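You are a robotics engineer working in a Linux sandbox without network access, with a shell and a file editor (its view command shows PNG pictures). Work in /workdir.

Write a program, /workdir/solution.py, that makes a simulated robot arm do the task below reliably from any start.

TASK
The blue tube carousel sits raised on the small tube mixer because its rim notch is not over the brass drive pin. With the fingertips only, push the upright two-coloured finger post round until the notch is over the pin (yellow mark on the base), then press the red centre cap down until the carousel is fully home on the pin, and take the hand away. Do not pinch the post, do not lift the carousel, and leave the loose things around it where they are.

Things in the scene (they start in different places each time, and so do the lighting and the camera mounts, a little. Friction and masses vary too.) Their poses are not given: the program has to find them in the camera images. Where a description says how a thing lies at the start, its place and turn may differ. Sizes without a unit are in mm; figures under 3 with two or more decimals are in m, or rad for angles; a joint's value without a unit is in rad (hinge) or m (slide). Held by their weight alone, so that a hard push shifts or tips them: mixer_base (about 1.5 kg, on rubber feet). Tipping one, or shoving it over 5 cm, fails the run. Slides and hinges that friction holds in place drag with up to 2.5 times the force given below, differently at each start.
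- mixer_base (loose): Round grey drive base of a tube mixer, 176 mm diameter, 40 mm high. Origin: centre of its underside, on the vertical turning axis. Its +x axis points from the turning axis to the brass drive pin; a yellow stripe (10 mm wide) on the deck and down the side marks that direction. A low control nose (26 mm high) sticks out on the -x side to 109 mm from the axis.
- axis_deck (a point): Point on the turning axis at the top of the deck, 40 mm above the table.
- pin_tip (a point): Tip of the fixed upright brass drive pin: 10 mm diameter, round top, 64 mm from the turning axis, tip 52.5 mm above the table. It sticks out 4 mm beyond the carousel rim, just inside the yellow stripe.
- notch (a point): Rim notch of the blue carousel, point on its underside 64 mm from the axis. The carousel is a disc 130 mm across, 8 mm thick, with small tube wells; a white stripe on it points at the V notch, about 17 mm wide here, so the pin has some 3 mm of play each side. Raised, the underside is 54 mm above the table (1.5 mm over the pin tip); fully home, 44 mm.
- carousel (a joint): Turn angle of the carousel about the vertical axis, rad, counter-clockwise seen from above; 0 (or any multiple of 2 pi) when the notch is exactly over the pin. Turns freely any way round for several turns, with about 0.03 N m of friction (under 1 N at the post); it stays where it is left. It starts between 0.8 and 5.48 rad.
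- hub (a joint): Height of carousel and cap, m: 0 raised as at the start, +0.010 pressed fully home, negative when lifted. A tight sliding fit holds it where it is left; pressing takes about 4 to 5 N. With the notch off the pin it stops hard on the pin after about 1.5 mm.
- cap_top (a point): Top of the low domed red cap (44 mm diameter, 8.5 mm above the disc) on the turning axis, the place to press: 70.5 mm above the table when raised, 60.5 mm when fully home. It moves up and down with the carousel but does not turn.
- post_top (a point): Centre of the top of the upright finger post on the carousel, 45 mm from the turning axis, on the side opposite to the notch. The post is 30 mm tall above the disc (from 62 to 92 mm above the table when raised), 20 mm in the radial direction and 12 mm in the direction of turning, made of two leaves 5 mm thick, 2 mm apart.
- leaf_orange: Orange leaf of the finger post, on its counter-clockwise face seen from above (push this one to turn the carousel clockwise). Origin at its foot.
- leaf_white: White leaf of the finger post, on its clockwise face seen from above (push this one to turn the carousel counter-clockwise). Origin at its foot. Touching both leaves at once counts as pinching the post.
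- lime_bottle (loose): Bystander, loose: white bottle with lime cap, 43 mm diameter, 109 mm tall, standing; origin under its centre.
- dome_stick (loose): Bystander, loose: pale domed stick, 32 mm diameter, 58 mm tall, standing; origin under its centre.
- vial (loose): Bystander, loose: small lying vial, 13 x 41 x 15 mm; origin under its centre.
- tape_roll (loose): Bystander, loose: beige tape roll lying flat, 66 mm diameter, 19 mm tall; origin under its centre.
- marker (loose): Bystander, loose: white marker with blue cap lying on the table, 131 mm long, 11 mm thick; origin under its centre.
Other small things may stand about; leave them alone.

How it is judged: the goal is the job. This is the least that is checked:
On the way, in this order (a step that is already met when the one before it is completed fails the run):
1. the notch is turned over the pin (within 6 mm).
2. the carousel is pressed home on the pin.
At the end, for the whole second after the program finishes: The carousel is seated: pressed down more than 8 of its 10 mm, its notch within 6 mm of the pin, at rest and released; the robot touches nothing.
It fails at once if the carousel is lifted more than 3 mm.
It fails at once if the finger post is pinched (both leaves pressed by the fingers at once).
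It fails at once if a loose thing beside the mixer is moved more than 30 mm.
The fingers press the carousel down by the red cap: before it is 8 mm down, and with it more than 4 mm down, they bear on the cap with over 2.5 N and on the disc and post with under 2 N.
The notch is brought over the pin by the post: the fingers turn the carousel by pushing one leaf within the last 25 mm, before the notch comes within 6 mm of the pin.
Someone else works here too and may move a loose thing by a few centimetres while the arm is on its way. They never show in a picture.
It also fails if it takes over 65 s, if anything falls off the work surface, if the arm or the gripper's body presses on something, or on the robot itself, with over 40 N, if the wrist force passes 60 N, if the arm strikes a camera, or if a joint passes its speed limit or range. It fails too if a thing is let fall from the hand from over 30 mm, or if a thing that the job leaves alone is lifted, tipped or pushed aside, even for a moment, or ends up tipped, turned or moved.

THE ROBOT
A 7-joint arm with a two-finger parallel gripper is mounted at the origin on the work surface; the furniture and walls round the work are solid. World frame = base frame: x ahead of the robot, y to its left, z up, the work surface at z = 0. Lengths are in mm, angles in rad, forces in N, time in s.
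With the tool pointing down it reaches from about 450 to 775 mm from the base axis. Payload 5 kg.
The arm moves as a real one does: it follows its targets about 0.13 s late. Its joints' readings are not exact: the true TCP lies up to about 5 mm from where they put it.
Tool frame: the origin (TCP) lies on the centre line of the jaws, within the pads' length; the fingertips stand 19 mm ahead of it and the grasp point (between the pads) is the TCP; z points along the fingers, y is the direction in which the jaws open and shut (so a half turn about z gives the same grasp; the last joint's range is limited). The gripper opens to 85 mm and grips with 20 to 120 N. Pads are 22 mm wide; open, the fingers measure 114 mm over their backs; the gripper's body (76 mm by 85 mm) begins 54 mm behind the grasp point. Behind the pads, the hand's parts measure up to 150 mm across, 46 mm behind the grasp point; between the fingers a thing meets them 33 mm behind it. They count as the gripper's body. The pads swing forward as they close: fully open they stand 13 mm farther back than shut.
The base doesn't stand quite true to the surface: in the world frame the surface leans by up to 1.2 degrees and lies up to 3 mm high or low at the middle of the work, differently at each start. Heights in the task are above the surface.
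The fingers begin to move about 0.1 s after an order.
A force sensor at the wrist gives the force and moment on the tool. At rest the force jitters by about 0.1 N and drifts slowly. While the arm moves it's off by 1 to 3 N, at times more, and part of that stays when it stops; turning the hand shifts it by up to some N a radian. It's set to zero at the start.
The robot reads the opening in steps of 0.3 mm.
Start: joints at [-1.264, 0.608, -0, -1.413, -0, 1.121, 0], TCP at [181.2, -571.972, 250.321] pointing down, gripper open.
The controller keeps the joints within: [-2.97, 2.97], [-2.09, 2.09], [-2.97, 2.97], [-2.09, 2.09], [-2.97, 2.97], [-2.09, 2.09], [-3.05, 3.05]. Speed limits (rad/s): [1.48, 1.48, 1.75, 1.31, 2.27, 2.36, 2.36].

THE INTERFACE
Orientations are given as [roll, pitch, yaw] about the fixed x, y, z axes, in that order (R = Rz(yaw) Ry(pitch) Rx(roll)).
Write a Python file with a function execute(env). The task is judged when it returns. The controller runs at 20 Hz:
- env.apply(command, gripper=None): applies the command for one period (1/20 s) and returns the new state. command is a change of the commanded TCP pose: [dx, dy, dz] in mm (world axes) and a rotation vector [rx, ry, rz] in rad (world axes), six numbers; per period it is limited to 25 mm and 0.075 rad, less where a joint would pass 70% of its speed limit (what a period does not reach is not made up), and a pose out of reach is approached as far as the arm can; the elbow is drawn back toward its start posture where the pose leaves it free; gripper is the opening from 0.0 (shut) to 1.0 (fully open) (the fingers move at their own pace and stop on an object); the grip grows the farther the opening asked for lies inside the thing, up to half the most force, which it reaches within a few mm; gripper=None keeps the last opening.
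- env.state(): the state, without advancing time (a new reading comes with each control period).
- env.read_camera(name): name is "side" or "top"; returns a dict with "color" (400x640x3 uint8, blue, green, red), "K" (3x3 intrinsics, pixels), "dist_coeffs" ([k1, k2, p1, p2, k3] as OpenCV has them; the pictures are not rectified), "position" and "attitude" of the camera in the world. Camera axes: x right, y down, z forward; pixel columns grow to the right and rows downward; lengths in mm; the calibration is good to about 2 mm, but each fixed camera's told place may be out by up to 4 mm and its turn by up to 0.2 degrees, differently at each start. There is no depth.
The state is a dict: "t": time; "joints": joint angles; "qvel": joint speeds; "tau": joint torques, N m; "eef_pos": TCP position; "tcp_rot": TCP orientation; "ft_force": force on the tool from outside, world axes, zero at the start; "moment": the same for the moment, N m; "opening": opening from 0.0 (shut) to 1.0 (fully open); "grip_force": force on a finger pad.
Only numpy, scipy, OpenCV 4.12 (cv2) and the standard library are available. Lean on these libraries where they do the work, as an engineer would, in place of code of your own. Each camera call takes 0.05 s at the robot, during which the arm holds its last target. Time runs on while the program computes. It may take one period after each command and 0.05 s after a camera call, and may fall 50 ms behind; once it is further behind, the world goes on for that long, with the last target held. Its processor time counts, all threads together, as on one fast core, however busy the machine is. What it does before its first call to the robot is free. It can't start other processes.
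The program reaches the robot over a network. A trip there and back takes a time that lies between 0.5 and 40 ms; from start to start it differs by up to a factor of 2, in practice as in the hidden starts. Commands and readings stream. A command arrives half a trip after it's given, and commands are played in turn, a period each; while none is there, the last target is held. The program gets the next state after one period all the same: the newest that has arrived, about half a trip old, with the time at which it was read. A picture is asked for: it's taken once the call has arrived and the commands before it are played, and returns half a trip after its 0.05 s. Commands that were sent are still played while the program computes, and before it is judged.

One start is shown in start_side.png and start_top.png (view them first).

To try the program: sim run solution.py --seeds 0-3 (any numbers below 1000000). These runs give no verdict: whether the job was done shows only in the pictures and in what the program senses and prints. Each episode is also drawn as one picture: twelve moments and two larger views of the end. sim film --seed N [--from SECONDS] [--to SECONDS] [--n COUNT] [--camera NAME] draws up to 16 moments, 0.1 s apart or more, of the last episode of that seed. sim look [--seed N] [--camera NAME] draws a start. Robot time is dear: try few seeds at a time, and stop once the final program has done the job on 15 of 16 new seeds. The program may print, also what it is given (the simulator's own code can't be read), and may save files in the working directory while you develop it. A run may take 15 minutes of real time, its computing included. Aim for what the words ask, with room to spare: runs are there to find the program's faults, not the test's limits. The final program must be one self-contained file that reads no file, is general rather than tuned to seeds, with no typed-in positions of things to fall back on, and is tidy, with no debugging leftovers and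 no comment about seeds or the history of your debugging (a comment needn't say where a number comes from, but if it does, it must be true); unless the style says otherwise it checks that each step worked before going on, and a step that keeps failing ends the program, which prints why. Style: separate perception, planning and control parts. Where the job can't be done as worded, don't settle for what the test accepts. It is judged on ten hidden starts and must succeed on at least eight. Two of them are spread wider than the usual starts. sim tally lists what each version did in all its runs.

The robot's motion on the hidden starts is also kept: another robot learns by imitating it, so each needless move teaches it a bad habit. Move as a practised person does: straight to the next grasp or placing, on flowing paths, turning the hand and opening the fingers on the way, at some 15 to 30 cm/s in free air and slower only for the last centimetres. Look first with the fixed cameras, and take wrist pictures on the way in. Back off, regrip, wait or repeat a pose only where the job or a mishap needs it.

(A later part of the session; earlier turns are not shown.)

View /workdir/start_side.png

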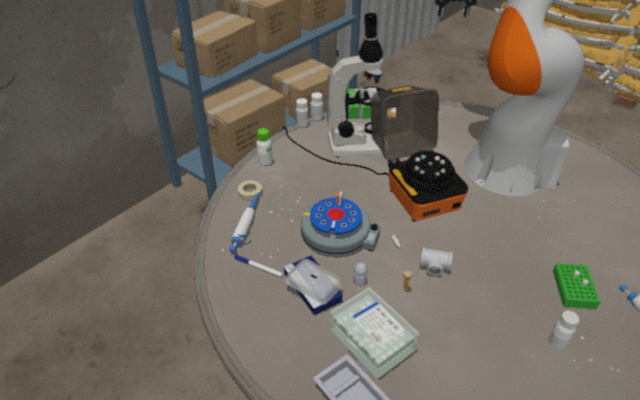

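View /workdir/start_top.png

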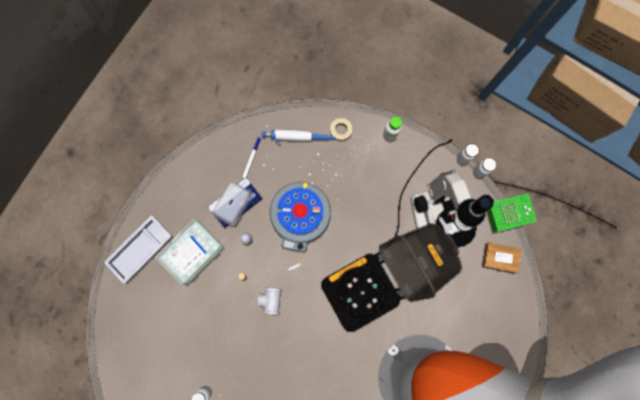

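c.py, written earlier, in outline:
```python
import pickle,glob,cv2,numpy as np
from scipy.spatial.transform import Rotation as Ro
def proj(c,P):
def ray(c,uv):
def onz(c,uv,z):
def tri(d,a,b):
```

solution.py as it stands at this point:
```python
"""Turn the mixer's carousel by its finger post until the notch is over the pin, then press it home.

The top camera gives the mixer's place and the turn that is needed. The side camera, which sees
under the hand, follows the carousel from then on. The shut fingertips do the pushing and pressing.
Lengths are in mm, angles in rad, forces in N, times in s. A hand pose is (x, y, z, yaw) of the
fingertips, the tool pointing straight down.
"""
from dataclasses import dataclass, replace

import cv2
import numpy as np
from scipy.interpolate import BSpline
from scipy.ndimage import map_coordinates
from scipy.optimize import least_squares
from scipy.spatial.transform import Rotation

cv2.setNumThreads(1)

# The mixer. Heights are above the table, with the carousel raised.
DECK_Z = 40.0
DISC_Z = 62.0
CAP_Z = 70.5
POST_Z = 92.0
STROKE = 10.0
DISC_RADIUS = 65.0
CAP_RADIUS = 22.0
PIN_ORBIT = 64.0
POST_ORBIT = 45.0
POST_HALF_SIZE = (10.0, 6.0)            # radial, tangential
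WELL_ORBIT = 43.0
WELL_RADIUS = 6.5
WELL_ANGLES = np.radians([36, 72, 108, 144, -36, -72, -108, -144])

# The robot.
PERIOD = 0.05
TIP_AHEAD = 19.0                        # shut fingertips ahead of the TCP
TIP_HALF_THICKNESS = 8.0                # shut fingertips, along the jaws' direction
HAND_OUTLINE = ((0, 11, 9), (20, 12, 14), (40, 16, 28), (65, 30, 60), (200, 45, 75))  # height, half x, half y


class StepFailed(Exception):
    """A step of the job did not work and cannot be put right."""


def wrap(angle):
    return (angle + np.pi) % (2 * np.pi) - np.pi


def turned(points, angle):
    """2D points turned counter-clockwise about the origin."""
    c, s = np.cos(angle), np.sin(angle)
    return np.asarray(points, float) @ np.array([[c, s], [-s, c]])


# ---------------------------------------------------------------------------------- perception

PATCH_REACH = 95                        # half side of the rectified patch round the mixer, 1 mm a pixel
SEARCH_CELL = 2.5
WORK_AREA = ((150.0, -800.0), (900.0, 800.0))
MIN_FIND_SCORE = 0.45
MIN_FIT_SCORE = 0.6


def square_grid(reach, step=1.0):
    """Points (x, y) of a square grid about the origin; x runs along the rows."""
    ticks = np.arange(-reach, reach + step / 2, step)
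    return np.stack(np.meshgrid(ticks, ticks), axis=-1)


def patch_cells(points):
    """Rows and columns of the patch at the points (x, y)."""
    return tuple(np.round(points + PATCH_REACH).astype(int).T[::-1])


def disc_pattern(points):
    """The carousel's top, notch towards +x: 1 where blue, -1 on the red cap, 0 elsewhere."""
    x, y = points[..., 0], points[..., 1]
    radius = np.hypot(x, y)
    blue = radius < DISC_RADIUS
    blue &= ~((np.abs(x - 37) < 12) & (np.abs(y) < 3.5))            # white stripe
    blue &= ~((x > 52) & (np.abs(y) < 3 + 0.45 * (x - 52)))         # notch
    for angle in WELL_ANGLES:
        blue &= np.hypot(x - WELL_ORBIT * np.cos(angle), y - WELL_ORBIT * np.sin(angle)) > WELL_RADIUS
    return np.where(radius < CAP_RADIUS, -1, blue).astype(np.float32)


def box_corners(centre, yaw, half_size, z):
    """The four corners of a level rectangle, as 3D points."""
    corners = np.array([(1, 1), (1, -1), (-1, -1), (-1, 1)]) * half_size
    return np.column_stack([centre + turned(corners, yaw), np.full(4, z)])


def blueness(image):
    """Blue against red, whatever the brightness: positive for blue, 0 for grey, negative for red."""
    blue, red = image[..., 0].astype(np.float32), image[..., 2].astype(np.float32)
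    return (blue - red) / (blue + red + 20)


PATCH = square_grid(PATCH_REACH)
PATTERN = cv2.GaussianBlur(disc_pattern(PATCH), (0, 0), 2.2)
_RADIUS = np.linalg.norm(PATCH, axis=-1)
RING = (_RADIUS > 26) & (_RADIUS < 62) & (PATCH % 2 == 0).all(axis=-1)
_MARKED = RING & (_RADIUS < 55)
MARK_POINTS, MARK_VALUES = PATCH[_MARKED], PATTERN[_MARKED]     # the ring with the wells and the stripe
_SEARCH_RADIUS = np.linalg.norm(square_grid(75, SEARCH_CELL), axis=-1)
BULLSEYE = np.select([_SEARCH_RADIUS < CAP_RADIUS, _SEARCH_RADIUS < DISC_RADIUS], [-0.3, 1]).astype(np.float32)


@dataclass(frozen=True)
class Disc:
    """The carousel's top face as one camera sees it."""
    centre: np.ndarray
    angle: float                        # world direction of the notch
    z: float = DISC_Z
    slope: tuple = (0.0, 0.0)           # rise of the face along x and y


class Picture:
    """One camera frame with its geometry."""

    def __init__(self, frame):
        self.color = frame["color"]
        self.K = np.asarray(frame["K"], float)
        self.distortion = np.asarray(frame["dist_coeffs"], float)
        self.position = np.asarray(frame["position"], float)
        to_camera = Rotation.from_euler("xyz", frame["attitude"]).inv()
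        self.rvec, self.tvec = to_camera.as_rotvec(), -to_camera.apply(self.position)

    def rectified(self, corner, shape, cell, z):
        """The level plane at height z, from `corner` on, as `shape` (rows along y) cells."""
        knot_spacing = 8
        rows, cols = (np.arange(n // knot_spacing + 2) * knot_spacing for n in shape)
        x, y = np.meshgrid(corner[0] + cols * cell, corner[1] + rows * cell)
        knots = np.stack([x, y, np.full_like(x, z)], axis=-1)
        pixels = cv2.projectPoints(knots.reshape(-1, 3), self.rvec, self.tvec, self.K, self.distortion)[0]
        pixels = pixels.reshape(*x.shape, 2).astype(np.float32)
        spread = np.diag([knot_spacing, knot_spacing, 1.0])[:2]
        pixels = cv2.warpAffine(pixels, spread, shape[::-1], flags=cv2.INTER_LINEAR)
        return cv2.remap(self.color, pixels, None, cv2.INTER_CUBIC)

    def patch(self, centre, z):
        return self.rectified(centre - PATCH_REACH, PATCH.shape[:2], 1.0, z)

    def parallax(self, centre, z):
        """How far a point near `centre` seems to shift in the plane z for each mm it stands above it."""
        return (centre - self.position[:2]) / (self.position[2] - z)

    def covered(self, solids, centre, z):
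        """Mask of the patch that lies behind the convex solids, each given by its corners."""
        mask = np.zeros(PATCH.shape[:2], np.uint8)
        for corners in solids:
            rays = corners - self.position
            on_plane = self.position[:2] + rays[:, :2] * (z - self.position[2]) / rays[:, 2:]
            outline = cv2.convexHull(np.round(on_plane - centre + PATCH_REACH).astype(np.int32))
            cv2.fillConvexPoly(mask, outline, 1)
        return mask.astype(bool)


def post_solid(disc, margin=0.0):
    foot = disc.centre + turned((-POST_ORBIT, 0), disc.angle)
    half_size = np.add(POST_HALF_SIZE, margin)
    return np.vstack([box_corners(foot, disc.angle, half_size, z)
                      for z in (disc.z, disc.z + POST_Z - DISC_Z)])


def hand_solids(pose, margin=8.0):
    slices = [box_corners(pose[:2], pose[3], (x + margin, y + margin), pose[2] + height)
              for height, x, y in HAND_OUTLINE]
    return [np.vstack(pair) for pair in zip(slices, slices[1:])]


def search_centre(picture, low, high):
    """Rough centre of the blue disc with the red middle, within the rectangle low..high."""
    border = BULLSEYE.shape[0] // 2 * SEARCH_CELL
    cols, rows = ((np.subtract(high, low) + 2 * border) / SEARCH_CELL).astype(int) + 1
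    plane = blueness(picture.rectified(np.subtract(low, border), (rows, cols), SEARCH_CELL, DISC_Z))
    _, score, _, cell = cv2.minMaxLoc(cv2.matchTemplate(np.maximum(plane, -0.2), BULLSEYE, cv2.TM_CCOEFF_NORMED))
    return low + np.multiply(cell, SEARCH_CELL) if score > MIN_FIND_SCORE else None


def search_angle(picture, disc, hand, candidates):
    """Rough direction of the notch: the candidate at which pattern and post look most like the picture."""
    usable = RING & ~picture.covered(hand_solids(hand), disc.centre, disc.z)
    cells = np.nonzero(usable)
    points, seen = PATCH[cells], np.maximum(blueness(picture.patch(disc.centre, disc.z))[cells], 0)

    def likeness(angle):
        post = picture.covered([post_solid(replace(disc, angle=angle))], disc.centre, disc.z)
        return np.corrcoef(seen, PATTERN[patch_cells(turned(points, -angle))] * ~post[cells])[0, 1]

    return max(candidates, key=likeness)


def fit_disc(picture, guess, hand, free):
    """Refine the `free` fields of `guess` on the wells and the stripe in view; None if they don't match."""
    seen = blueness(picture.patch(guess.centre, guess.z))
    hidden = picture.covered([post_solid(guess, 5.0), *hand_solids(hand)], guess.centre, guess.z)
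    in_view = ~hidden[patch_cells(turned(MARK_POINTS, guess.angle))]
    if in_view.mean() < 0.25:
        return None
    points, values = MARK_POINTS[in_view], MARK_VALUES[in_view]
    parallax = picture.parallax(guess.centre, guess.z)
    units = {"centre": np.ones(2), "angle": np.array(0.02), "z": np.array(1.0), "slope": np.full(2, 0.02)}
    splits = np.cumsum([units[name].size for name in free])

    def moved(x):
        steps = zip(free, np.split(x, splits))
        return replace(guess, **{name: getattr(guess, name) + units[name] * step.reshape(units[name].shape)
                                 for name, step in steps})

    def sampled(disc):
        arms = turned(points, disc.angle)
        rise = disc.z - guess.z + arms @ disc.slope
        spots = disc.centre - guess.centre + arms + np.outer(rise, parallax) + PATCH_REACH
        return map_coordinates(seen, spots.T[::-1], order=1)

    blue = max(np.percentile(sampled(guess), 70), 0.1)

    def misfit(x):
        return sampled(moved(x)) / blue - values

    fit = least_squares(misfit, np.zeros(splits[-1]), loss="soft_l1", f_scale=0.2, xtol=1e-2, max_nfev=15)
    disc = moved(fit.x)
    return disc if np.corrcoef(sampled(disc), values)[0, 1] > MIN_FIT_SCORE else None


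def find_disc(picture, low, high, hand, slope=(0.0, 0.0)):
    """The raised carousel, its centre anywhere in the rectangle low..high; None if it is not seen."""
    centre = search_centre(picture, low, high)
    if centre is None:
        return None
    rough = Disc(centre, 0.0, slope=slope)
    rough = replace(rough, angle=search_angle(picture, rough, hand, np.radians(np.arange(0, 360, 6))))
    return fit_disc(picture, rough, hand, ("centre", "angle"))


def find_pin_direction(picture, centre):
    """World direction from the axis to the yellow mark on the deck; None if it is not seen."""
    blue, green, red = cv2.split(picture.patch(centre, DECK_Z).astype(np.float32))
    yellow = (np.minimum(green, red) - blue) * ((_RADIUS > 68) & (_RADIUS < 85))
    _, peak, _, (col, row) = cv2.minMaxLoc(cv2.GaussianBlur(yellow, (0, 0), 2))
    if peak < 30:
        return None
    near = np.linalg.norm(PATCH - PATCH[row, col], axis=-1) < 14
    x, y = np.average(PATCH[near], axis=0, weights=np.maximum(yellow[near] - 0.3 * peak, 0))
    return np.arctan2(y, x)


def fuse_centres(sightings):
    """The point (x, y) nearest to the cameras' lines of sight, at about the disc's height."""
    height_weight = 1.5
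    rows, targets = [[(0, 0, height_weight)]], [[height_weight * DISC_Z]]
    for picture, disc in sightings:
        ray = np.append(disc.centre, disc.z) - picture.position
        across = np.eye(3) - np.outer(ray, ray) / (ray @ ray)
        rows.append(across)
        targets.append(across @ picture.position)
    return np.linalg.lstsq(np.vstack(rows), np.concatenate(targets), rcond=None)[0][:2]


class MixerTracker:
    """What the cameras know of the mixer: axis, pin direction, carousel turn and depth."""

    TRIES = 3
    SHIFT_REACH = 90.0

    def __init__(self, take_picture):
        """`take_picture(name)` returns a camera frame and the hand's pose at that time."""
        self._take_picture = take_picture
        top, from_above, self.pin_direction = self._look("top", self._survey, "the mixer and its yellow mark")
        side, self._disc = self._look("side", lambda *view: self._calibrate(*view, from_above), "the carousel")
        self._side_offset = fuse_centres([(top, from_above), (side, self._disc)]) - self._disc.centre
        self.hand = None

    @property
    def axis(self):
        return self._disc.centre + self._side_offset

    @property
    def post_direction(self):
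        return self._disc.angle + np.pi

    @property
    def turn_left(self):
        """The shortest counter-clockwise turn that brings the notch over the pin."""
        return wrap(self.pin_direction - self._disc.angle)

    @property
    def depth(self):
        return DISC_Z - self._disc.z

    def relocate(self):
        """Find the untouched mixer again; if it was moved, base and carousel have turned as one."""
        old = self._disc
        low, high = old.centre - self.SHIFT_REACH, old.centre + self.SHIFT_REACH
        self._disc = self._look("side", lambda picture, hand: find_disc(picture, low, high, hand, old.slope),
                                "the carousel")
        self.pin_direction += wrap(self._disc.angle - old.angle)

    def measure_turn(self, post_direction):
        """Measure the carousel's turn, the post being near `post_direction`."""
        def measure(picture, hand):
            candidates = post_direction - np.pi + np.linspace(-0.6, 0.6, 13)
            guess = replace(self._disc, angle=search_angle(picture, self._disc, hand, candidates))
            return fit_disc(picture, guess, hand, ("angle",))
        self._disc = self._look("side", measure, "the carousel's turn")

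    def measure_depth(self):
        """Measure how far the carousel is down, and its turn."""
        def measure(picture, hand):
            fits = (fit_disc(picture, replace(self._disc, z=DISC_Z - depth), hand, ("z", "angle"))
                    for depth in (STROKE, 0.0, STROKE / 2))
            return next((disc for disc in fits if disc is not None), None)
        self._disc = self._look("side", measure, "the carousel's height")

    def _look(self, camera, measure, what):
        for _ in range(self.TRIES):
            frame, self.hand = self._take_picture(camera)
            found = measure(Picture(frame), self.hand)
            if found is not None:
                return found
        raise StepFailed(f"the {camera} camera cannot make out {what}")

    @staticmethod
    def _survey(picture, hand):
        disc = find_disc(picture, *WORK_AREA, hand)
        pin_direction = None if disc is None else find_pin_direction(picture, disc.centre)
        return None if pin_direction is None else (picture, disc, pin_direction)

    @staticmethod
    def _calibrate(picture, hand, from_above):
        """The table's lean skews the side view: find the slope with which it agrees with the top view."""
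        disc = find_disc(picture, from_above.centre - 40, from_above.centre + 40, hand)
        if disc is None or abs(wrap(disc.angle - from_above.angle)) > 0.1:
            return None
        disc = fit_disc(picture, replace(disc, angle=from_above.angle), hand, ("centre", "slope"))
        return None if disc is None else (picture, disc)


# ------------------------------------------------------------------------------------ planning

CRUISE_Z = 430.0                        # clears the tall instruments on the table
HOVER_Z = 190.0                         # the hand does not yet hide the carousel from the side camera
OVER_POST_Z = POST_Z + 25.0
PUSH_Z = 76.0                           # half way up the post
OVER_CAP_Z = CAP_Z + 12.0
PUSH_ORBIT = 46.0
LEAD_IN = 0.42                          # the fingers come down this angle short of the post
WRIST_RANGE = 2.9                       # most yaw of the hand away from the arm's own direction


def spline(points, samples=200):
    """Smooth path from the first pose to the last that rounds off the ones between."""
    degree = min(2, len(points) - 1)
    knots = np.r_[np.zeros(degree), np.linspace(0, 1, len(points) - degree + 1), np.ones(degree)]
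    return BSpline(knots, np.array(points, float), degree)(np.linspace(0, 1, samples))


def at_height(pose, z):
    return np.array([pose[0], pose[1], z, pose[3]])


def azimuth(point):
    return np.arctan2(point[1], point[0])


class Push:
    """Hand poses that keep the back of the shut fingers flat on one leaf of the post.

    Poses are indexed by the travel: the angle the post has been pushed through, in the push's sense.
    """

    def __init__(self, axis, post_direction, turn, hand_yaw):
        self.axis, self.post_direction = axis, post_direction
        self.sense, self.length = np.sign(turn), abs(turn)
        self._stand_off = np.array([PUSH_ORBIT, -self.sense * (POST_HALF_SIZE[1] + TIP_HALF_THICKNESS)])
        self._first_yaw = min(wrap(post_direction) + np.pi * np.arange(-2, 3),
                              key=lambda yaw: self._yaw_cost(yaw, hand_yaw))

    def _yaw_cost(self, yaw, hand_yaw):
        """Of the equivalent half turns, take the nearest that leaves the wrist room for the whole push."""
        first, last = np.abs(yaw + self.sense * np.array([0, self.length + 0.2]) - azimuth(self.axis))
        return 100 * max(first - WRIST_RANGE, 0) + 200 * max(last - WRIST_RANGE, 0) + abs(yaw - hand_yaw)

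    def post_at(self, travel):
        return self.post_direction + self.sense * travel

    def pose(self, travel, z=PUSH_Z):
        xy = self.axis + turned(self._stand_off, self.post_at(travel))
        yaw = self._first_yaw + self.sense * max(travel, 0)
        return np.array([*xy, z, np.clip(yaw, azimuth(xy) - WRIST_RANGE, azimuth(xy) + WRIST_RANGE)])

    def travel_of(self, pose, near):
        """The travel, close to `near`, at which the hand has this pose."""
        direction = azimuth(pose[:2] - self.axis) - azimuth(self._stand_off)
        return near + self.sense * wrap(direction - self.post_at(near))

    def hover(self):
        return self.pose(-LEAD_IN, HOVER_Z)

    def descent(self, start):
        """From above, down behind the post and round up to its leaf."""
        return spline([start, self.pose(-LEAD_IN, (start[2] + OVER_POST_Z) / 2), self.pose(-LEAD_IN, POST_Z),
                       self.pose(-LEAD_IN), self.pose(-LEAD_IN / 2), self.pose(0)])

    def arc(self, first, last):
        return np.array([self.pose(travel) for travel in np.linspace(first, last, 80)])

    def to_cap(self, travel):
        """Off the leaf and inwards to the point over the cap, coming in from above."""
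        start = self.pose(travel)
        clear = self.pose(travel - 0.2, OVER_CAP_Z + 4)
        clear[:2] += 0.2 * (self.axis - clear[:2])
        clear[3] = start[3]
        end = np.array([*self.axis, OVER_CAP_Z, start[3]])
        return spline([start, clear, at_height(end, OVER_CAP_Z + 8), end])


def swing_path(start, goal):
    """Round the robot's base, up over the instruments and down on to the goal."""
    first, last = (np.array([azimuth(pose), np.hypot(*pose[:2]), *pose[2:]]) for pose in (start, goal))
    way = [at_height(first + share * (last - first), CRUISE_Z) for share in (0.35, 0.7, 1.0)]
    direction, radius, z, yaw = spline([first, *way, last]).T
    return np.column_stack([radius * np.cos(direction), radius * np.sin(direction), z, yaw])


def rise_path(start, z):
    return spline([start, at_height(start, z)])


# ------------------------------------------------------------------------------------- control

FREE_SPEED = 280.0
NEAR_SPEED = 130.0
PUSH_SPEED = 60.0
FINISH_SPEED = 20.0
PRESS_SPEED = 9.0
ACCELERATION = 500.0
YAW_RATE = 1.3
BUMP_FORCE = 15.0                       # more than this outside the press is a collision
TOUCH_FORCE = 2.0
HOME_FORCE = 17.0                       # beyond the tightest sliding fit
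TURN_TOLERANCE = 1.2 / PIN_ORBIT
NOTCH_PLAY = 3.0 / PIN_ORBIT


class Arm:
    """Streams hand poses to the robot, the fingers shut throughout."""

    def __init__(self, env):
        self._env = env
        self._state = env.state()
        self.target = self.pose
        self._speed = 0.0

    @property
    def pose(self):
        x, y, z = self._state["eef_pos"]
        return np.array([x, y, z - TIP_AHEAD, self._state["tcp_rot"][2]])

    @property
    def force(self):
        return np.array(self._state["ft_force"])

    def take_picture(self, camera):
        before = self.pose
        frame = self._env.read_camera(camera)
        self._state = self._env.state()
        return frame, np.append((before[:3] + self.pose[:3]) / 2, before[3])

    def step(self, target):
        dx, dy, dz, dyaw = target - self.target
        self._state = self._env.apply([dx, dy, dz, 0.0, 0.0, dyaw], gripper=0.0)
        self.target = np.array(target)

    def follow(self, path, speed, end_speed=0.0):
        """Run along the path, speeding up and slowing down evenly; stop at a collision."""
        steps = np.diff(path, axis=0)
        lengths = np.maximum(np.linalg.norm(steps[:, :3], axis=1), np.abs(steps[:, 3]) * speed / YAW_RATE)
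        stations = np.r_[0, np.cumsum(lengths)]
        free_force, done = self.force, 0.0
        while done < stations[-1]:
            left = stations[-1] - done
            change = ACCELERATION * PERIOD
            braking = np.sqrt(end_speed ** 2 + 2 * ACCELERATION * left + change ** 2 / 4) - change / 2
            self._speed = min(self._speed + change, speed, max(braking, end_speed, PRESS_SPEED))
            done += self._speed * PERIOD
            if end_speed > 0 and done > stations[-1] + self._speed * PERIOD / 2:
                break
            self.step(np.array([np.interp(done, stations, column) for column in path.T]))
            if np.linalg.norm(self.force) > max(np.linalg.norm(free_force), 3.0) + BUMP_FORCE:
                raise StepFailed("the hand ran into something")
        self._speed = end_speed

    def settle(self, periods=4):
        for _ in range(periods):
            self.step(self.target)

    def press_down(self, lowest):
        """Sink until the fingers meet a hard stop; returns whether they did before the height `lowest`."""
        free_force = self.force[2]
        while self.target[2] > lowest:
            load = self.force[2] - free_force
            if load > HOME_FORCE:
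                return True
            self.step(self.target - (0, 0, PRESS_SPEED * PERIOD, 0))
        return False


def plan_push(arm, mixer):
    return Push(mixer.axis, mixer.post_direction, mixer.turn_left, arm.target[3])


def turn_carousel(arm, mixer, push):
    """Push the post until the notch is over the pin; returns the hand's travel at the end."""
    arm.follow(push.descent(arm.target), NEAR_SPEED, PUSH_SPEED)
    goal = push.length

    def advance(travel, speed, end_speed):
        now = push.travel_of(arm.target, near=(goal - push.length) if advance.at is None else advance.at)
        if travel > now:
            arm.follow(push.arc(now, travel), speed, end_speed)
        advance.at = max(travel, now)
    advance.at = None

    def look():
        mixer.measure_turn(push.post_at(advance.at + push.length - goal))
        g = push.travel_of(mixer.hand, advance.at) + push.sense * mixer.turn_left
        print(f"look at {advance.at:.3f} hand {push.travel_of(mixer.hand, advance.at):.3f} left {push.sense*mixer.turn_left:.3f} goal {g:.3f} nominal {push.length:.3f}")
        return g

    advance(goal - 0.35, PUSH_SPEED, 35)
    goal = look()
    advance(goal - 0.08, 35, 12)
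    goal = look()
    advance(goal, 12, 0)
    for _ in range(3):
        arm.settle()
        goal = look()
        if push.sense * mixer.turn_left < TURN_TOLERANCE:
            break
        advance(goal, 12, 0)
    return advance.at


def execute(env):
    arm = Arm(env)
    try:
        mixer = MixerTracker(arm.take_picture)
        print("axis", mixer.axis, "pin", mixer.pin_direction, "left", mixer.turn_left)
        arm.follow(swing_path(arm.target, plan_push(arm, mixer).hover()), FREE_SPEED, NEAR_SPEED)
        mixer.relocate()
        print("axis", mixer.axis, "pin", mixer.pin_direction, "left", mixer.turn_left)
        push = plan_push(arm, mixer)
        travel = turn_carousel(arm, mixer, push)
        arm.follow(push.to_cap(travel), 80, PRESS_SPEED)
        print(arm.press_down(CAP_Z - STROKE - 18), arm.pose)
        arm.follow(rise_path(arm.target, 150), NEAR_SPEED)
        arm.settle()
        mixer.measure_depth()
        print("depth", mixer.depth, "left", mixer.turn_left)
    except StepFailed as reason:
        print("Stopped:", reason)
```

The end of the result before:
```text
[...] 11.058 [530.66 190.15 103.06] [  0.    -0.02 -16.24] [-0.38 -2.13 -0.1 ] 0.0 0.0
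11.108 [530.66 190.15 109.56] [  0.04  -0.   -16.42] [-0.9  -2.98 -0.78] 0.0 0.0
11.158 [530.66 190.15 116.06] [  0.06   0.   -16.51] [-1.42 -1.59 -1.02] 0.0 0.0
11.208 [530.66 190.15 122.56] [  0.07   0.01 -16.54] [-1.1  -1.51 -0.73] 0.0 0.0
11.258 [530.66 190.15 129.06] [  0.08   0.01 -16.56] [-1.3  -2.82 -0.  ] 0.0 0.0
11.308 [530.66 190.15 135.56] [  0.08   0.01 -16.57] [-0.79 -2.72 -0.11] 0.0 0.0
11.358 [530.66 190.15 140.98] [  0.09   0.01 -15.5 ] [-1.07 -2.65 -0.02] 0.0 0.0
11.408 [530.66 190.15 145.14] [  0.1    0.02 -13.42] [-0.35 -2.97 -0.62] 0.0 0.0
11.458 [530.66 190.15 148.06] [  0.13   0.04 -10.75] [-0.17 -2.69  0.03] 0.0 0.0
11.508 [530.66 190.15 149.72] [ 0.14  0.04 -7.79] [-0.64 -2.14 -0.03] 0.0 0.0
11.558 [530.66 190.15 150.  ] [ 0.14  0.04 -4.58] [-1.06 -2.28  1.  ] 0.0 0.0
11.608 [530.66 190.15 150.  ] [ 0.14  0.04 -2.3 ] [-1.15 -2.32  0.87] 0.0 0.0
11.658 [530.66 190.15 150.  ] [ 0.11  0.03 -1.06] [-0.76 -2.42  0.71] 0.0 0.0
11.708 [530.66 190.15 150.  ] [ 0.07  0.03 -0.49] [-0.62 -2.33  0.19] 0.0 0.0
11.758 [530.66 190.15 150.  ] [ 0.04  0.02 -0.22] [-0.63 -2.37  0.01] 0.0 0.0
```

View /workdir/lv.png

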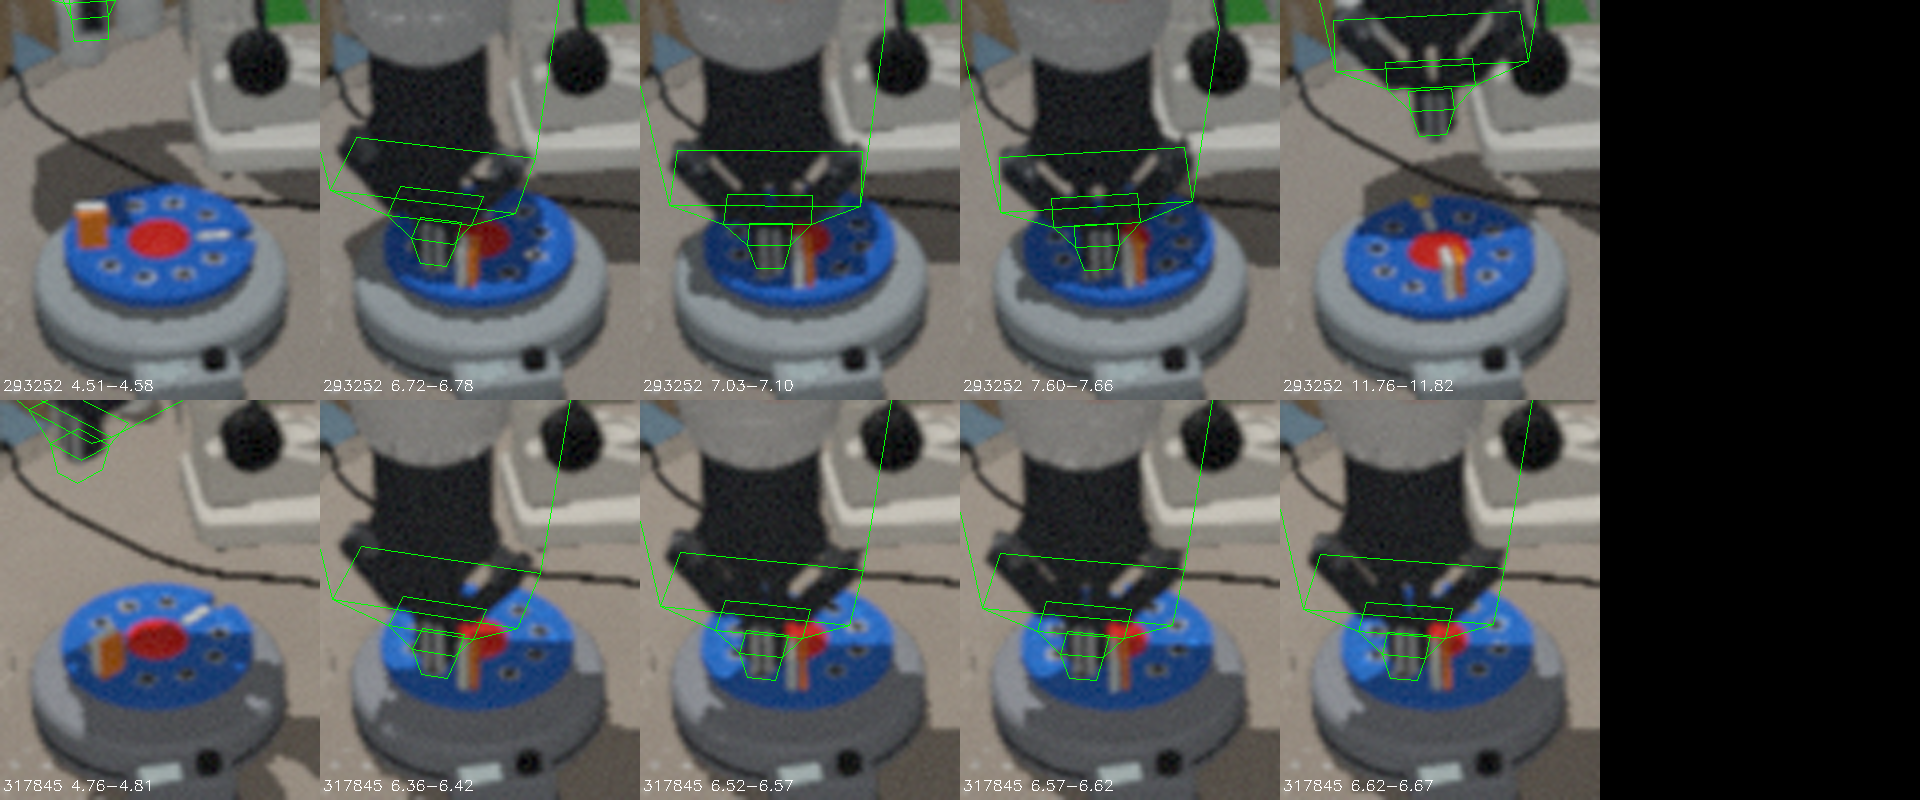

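```bash
cd /workdir; python - <<'E'
s=open('solution.py').read()
s=s[:s.index('# ------------------------------------------------------------------------------------ planning')]
s=s.replace('''TIP_HALF_THICKNESS = 8.0                # shut fingertips, along the jaws' direction
HAND_OUTLINE = ((0, 11, 9), (20, 12, 14), (40, 16, 28), (65, 30, 60), (200, 45, 75))  # height, half x, half y
''','''PAD_HALF_WIDTH = 11.0
HAND_OUTLINE = ((0, 11, 13), (25, 11, 15), (45, 18, 38), (70, 22, 64), (85, 38, 66), (200, 50, 66))
"""Slices of the shut hand: height over the fingertips, half size along the tool's x and y."""
''')
s=s.replace("def hand_solids(pose, margin=8.0)","def hand_solids(pose, margin=7.0)")
s=s.replace("np.linspace(-0.6, 0.6, 13)","np.linspace(-0.3, 0.3, 9)")
s=s.replace("from dataclasses","from collections import deque\nfrom dataclasses")
s=s.replace("        self.hand = None\n","")
s=s.replace('''        top, from_above, self.pin''','''        self.hand = None                # the hand's pose in the latest picture
        top, from_above, self.pin''')
s+='''# ------------------------------------------------------------------------------------ planning

CRUISE_Z = 430.0                        # clears the tall instruments on the table
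HOVER_Z = 190.0                         # the hand does not yet hide the carousel from the side camera
OVER_POST_Z = POST_Z + 25.0
PUSH_Z = 77.0                           # half way up the post
OVER_CAP_Z = CAP_Z + 12.0
PARK_Z = 160.0
LEAD_IN = 0.42                          # the fingers come down this angle short of the post
BLIND_MARGIN = 0.33                     # the last of a turn is made by sight
WRIST_RANGE = 2.9                       # most yaw of the hand away from the arm's own direction


def spline(points, samples=200):
    """Smooth path from the first pose to the last that rounds off the ones between."""
    degree = min(2, len(points) - 1)
    knots = np.r_[np.zeros(degree), np.linspace(0, 1, len(points) - degree + 1), np.ones(degree)]
    return BSpline(knots, np.array(points, float), degree)(np.linspace(0, 1, samples))


def at_height(pose, z):
    return np.array([pose[0], pose[1], z, pose[3]])


def azimuth(point):
    return np.arctan2(point[1], point[0])


def swing_path(start, goal):
    """Round the robot's base, up over the instruments and down on to the goal."""
    first, last = (np.array([azimuth(pose), np.hypot(*pose[:2]), *pose[2:]]) for pose in (start, goal))
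    way = [at_height(first + share * (last - first), CRUISE_Z) for share in (0.35, 0.7, 1.0)]
    direction, radius, z, yaw = spline([first, *way, last]).T
    return np.column_stack([radius * np.cos(direction), radius * np.sin(direction), z, yaw])


def rise_path(start, z):
    return spline([start, at_height(start, z)])


def withdrawal_path(start):
    """Up and back along the swing, until the arm is out of the top camera's way."""
    back = -0.7
    lookout = np.array([*turned(start[:2], back), CRUISE_Z, start[3] + back])
    return swing_path(lookout, start)[::-1]


class Push:
    """Hand poses that keep the side of the shut fingertips flat on one leaf of the post.

    Poses are indexed by the travel: the angle the post has been pushed through, in the push's sense.
    """

    def __init__(self, mixer, hand_yaw):
        self.axis, self._post_direction = mixer.axis, mixer.post_direction
        self.sense, self.length = np.copysign(1, mixer.turn_left), abs(mixer.turn_left)
        self.blind_end = self.length - BLIND_MARGIN
        self._stand_off = np.array([POST_ORBIT, -self.sense * (POST_HALF_SIZE[1] + PAD_HALF_WIDTH)])
        self._first_yaw = min(wrap(self._post_direction + np.pi / 2) + np.pi * np.arange(-2, 3),
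                              key=lambda yaw: self._yaw_cost(yaw, hand_yaw))

    def _yaw_cost(self, yaw, hand_yaw):
        """Of the equivalent half turns, take the nearest that leaves the wrist room for the whole push."""
        first, last = np.abs(yaw + self.sense * np.array([0, self.length + 0.2]) - azimuth(self.axis))
        return 100 * max(first - WRIST_RANGE, 0) + 200 * max(last - WRIST_RANGE, 0) + abs(yaw - hand_yaw)

    def post_at(self, travel):
        return self._post_direction + self.sense * travel

    def pose(self, travel, z=PUSH_Z):
        xy = self.axis + turned(self._stand_off, self.post_at(travel))
        yaw = self._first_yaw + self.sense * max(travel, 0)
        return np.array([*xy, z, np.clip(yaw, azimuth(xy) - WRIST_RANGE, azimuth(xy) + WRIST_RANGE)])

    def travel_of(self, pose):
        """The travel at which the hand stands where `pose` is."""
        direction = azimuth(pose[:2] - self.axis) - azimuth(self._stand_off)
        return self.length / 2 + self.sense * wrap(direction - self.post_at(self.length / 2))

    def hover(self):
        return self.pose(-LEAD_IN, HOVER_Z)

    def arc(self, first, last):
        return np.array([self.pose(travel) for travel in np.linspace(first, last, 80)])

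    def approach(self, start):
        """From above, down behind the post and on round, as far as is safe without looking."""
        touch = min(0.0, self.blind_end)
        over_post = self.pose(-LEAD_IN, max(OVER_POST_Z, (start[2] + OVER_POST_Z) / 2))
        descent = spline([start, over_post, self.pose(-LEAD_IN, POST_Z + 5), self.pose(-LEAD_IN),
                          self.pose(touch)])
        return np.vstack([descent, self.arc(touch, self.blind_end)])

    def _beside_leaf(self, start, radial, gap, z):
        """The pose `radial` out along the leaf that the hand at `start` touches, and `gap` off it."""
        offset = (radial, self._stand_off[1] - self.sense * gap)
        return np.array([*(self.axis + turned(offset, self.post_at(self.travel_of(start)))), z, start[3]])

    def lift_off(self, start):
        """Off the leaf and up, clear of the post."""
        return spline([start, *(self._beside_leaf(start, POST_ORBIT, 6, z) for z in (PUSH_Z, OVER_POST_Z))])

    def to_cap(self, start):
        """Off the leaf, inwards past the post and down to the point over the cap."""
        end = np.array([*self.axis, OVER_CAP_Z, start[3]])
        return spline([start, self._beside_leaf(start, POST_ORBIT - 3, 6, PUSH_Z + 6),
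                       self._beside_leaf(start, 5, 6, OVER_CAP_Z + 8), at_height(end, OVER_CAP_Z + 7), end])


# ------------------------------------------------------------------------------------- control

FREE_SPEED = 280.0
NEAR_SPEED = 160.0
HOP_SPEED = 90.0
PUSH_SPEED = 60.0
SIGHTED_SPEED = 32.0
FINISH_SPEED = 14.0
PRESS_SPEED = 10.0
SEAT_SPEED = 4.0
ACCELERATION = 500.0
YAW_RATE = 1.3
PICTURE_TIME = 0.05
BUMP_FORCE = 15.0                       # a rise of this much outside the press is a collision
TOUCH_FORCE = 2.5
HOME_FORCE = 16.0                       # beyond the tightest sliding fit
TURN_AIM = 1.2 / PIN_ORBIT
NOTCH_PLAY = 2.5 / PIN_ORBIT
SEATED_DEPTH = 8.5
MAX_LOOKS = 16
MAX_PUSHES = 3
MAX_ATTEMPTS = 3
LAST_ATTEMPT_TIME = 42.0


class Arm:
    """Streams hand poses to the robot, the fingers shut throughout."""

    def __init__(self, env):
        self._env = env
        self._state = env.state()
        self._recent_lift = deque([0.0], maxlen=8)
        self._speed = 0.0
        self.target = self.pose

    @property
    def time(self):
        return self._state["t"]

    @property
    def pose(self):
        x, y, z = self._state["eef_pos"]
        return np.array([x, y, z - TIP_AHEAD, self._state["tcp_rot"][2]])

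    @property
    def force(self):
        return np.array(self._state["ft_force"])

    @property
    def fingers_shut(self):
        return self._state["opening"] < 0.05

    def take_picture(self, camera):
        """A camera frame, and the hand's pose at the moment it was taken."""
        time, pose = self.time, self.pose
        frame = self._env.read_camera(camera)
        self._state = self._env.state()
        share = 1 - PICTURE_TIME / max(self.time - time, PICTURE_TIME)
        pose[:3] += share * (self.pose - pose)[:3]
        return frame, pose

    def step(self, target):
        dx, dy, dz, dyaw = target - self.target
        self._state = self._env.apply([dx, dy, dz, 0.0, 0.0, dyaw], gripper=0.0)
        self._recent_lift.append(self.force[2])
        self.target = np.array(target)

    def follow(self, path, speed, end_speed=0.0):
        """Run along the path at `speed` (one value, or one for each pose), with even starts and stops.

        With an end speed the hand runs on into the next path, from within half a step of the end.
        """
        speeds = np.broadcast_to(speed, len(path))
        steps = np.abs(np.diff(path, axis=0))
        lengths = np.maximum(np.linalg.norm(steps[:, :3], axis=1), steps[:, 3] * speeds[1:] / YAW_RATE)
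        stations = np.r_[0, np.cumsum(lengths)]
        force_limit = np.linalg.norm(self.force) + BUMP_FORCE
        change, done = ACCELERATION * PERIOD, 0.0
        while (left := stations[-1] - done) > end_speed * PERIOD / 2:
            braking = np.sqrt(end_speed ** 2 + 2 * ACCELERATION * left + change ** 2 / 4) - change / 2
            self._speed = min(self._speed + change, np.interp(done, stations, speeds),
                              max(braking, end_speed, SEAT_SPEED))
            done += self._speed * PERIOD
            self.step(np.array([np.interp(done, stations, column) for column in path.T]))
            if np.linalg.norm(self.force) > force_limit:
                self._speed = 0.0
                self.step(np.append(self.pose[:3], self.target[3]))
                raise StepFailed("the hand ran into something")
        self._speed = min(self._speed, end_speed)

    def settle(self):
        """Let the arm catch up with its target."""
        for _ in range(3):
            self.step(self.target)

    def press_down(self, lowest):
        """Sink to a hard stop, slowly for the last of the stroke; returns how far the load gave way."""
        unloaded = np.median(self._recent_lift)
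        touch_z = self.pose[2]
        while self.target[2] > lowest:
            load = self.force[2] - unloaded
            if load > HOME_FORCE:
                return touch_z - self.pose[2]
            if load < TOUCH_FORCE:
                touch_z = self.pose[2]
            speed = PRESS_SPEED if touch_z - self.target[2] < STROKE - 1 else SEAT_SPEED
            self.step(self.target - (0, 0, speed * PERIOD, 0))
        raise StepFailed("the fingers met no stop under the cap")


def push_post(arm, mixer, push):
    """Push the post on, correcting by the side camera, until the notch has reached the pin."""
    path = push.approach(arm.target)
    arm.follow(path, np.interp(path[:, 2], (POST_Z, POST_Z + 50), (PUSH_SPEED, NEAR_SPEED)), SIGHTED_SPEED)
    lead, at_rest = 0.0, False          # lead: how far the post runs ahead of the hand's travel
    for _ in range(MAX_LOOKS):
        mixer.measure_turn(push.post_at(max(push.travel_of(arm.pose) + lead, 0)))
        left = push.sense * mixer.turn_left
        now, goal = push.travel_of(arm.target), push.travel_of(mixer.hand) + left
        print(f"DBG t {arm.time:.2f} now {now:.3f} left {left:.3f} goal {goal:.3f} nominal {push.length:.3f}")
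        if at_rest and left < TURN_AIM:
            return
        lead = push.length - goal
        at_rest = goal - now < 0.15
        if at_rest:
            arm.follow(push.arc(now, max(goal, now)), FINISH_SPEED)
            arm.settle()
        else:
            arm.follow(push.arc(now, goal - 0.07), SIGHTED_SPEED, FINISH_SPEED)
    raise StepFailed("the carousel does not follow the fingers")


def align_notch(arm, mixer):
    """Turn the notch over the pin the shorter way round, coming back if it overshoots; returns the last push."""
    arm.follow(swing_path(arm.target, Push(mixer, arm.target[3]).hover()), FREE_SPEED, NEAR_SPEED)
    if not arm.fingers_shut:
        raise StepFailed("the fingers did not shut")
    print("DBG", mixer.axis.round(1), round(mixer.pin_direction, 3), round(mixer.turn_left, 3))
    mixer.relocate()
    print("DBG", mixer.axis.round(1), round(mixer.pin_direction, 3), round(mixer.turn_left, 3))
    for _ in range(MAX_PUSHES):
        push = Push(mixer, arm.target[3])
        push_post(arm, mixer, push)
        if abs(mixer.turn_left) < NOTCH_PLAY:
            return push
        arm.follow(push.lift_off(arm.target), HOP_SPEED)
    raise StepFailed("the notch keeps overshooting the pin")


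def press_home(arm, mixer, push):
    """Press the cap down, take the hand away and check that the carousel is seated."""
    arm.follow(push.to_cap(arm.target), HOP_SPEED, PRESS_SPEED)
    stroke = arm.press_down(lowest=CAP_Z - STROKE - 15)
    print("DBG stop z", arm.pose[2].round(1))
    arm.follow(rise_path(arm.target, PARK_Z), NEAR_SPEED)
    mixer.measure_depth()
    result = (f"stroke felt {stroke:.1f} mm, depth seen {mixer.depth:.1f} mm, "
              f"notch {abs(mixer.turn_left) * PIN_ORBIT:.1f} mm off the pin")
    if mixer.depth < SEATED_DEPTH - (2 if stroke > SEATED_DEPTH else 0):
        raise StepFailed(f"the carousel is not home ({result})")
    print(f"Seated: {result}.")


def execute(env):
    arm = Arm(env)
    for attempt in range(1, MAX_ATTEMPTS + 1):
        try:
            if attempt > 1:
                arm.follow(withdrawal_path(arm.target), FREE_SPEED)
            mixer = MixerTracker(arm.take_picture)
            press_home(arm, mixer, align_notch(arm, mixer))
            return
        except StepFailed as reason:
            print(f"Attempt {attempt} failed: {reason}.")
        if arm.time > LAST_ATTEMPT_TIME:
            break
    print("Giving up.")
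    if arm.target[2] < PARK_Z:
        arm.follow(rise_path(arm.target, PARK_Z), NEAR_SPEED)
'''
open('solution.py','w').write(s)
E
cat > vis.py <<'E'
from c import *; import solution as S, types
p=S.Picture(D[0]['side'][0])
for c in [(530,200),(400,320),(570,340)]:
  for sense in(1,-1):
    r=[]
    for pin in np.arange(-2.4,2.5,.4):
        c=np.array(c,float); d=S.Disc(c,pin)
        m=types.SimpleNamespace(axis=c,post_direction=pin+np.pi,turn_left=sense*.001)
        h=S.Push(m,0).pose(0)
        hid=p.covered([S.post_solid(d,5),*S.hand_solids(h)],c,62)
        v=~hid[S.patch_cells(S.turned(S.MARK_POINTS,pin))]
        r.append(f"{v.mean():.2f}/{(v&(S.MARK_VALUES<.5)).sum()}")
    print(r)
E
python vis.py; cat solution.py tail.py > dev.py; sim run dev.py --seeds 1-3
```

```text
['0.69/211', '0.59/182', '0.45/118', '0.32/106', '0.42/113', '0.51/157', '0.63/192', '0.79/237', '0.87/267', '0.89/270', '0.90/270', '0.90/270', '0.89/270']
['0.51/154', '0.41/108', '0.31/99', '0.46/132', '0.59/182', '0.69/211', '0.80/237', '0.85/242', '0.88/261', '0.89/270', '0.90/270', '0.90/270', '0.88/270']
['0.65/189', '0.55/157', '0.37/106', '0.29/89', '0.40/123', '0.51/160', '0.62/191', '0.78/230', '0.87/269', '0.88/270', '0.90/270', '0.89/270', '0.88/262']
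['0.44/146', '0.36/110', '0.23/62', '0.50/152', '0.61/182', '0.71/211', '0.82/240', '0.85/244', '0.88/262', '0.89/270', '0.90/270', '0.88/270', '0.87/270']
['0.69/210', '0.59/182', '0.46/132', '0.20/61', '0.37/103', '0.47/149', '0.57/182', '0.72/211', '0.85/260', '0.88/268', '0.89/270', '0.90/270', '0.88/267']
['0.49/149', '0.38/105', '0.23/79', '0.41/118', '0.57/171', '0.67/196', '0.77/230', '0.84/240', '0.87/256', '0.89/268', '0.90/270', '0.89/270', '0.88/268']
seed 1: ran (12.92 s)
  peaks (forces smoothed over 0.04 s; joint_speed as a share of its limit): {'wrist_N': 18.84, 'joint_speed': 0.42}
  printed:
    DBG [524.9 219.5] -1.293 0.938
    DBG [524.7 219.8] -1.299 0.938
    DBG t 6.62 now 0.608 left 0.371 goal 0.870 nominal 0.938
    DBG t 6.97 now 0.800 left 0.131 goal 0.856 nominal 0.938
    DBG t 7.37 now 0.856 left 0.013 goal 0.861 nominal 0.938
    DBG stop z 62.3
    Seated: stroke felt 10.4 mm, depth seen 10.4 mm, notch 0.6 mm off the pin.
    log 317845
seed 2: ran (21.75 s)
  peaks (forces smoothed over 0.04 s; joint_speed as a share of its limit): {'wrist_N': 19.23, 'joint_speed': 0.45}; upsets: ['mixer_base was moved 19 mm at 4.7 s']
  printed:
    DBG [525.3 219.4] -1.025 2.678
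    DBG [525.3 219.4] -1.027 2.678
    Attempt 1 failed: the side camera cannot make out the carousel's turn.
    DBG [546.5 243.1] -0.962 -0.115
    DBG [546.5 243.1] -0.961 -0.115
    DBG t 14.68 now -0.215 left 0.119 goal -0.206 nominal 0.115
    DBG t 14.94 now -0.206 left 0.119 goal -0.092 nominal 0.115
    DBG t 15.54 now -0.092 left 0.118 goal 0.022 nominal 0.115
    DBG t 16.14 now 0.022 left 0.010 goal 0.026 nominal 0.115
    DBG stop z 61.6
    Seated: stroke felt 10.1 mm, depth seen 9.7 mm, notch 0.3 mm off the pin.
    log 274607
seed 3: ran (13.97 s)
  peaks (forces smoothed over 0.04 s; joint_speed as a share of its limit): {'wrist_N': 17.96, 'joint_speed': 0.43}; upsets: ['mixer_base was moved 25 mm at 4.8 s']
  printed:
    DBG [438. 302.] -0.591 1.414
    DBG [425.1 323.4] -0.593 1.414
    DBG t 7.36 now 1.084 left 0.365 goal 1.337 nominal 1.414
    DBG t 7.72 now 1.267 left 0.094 goal 1.301 nominal 1.414
    DBG t 8.07 now 1.301 left 0.001 goal 1.297 nominal 1.414
    DBG stop z 59.1
    Seated: stroke felt 10.6 mm, depth seen 10.0 mm, notch 0.2 mm off the pin.
    log 267324
seed 1 drawn, picture: /workdir/pics/film_17_1.png
seed 2 drawn, picture: /workdir/pics/film_17_2.png
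seed 3 drawn, picture: /workdir/pics/film_17_3.png
3 run
```

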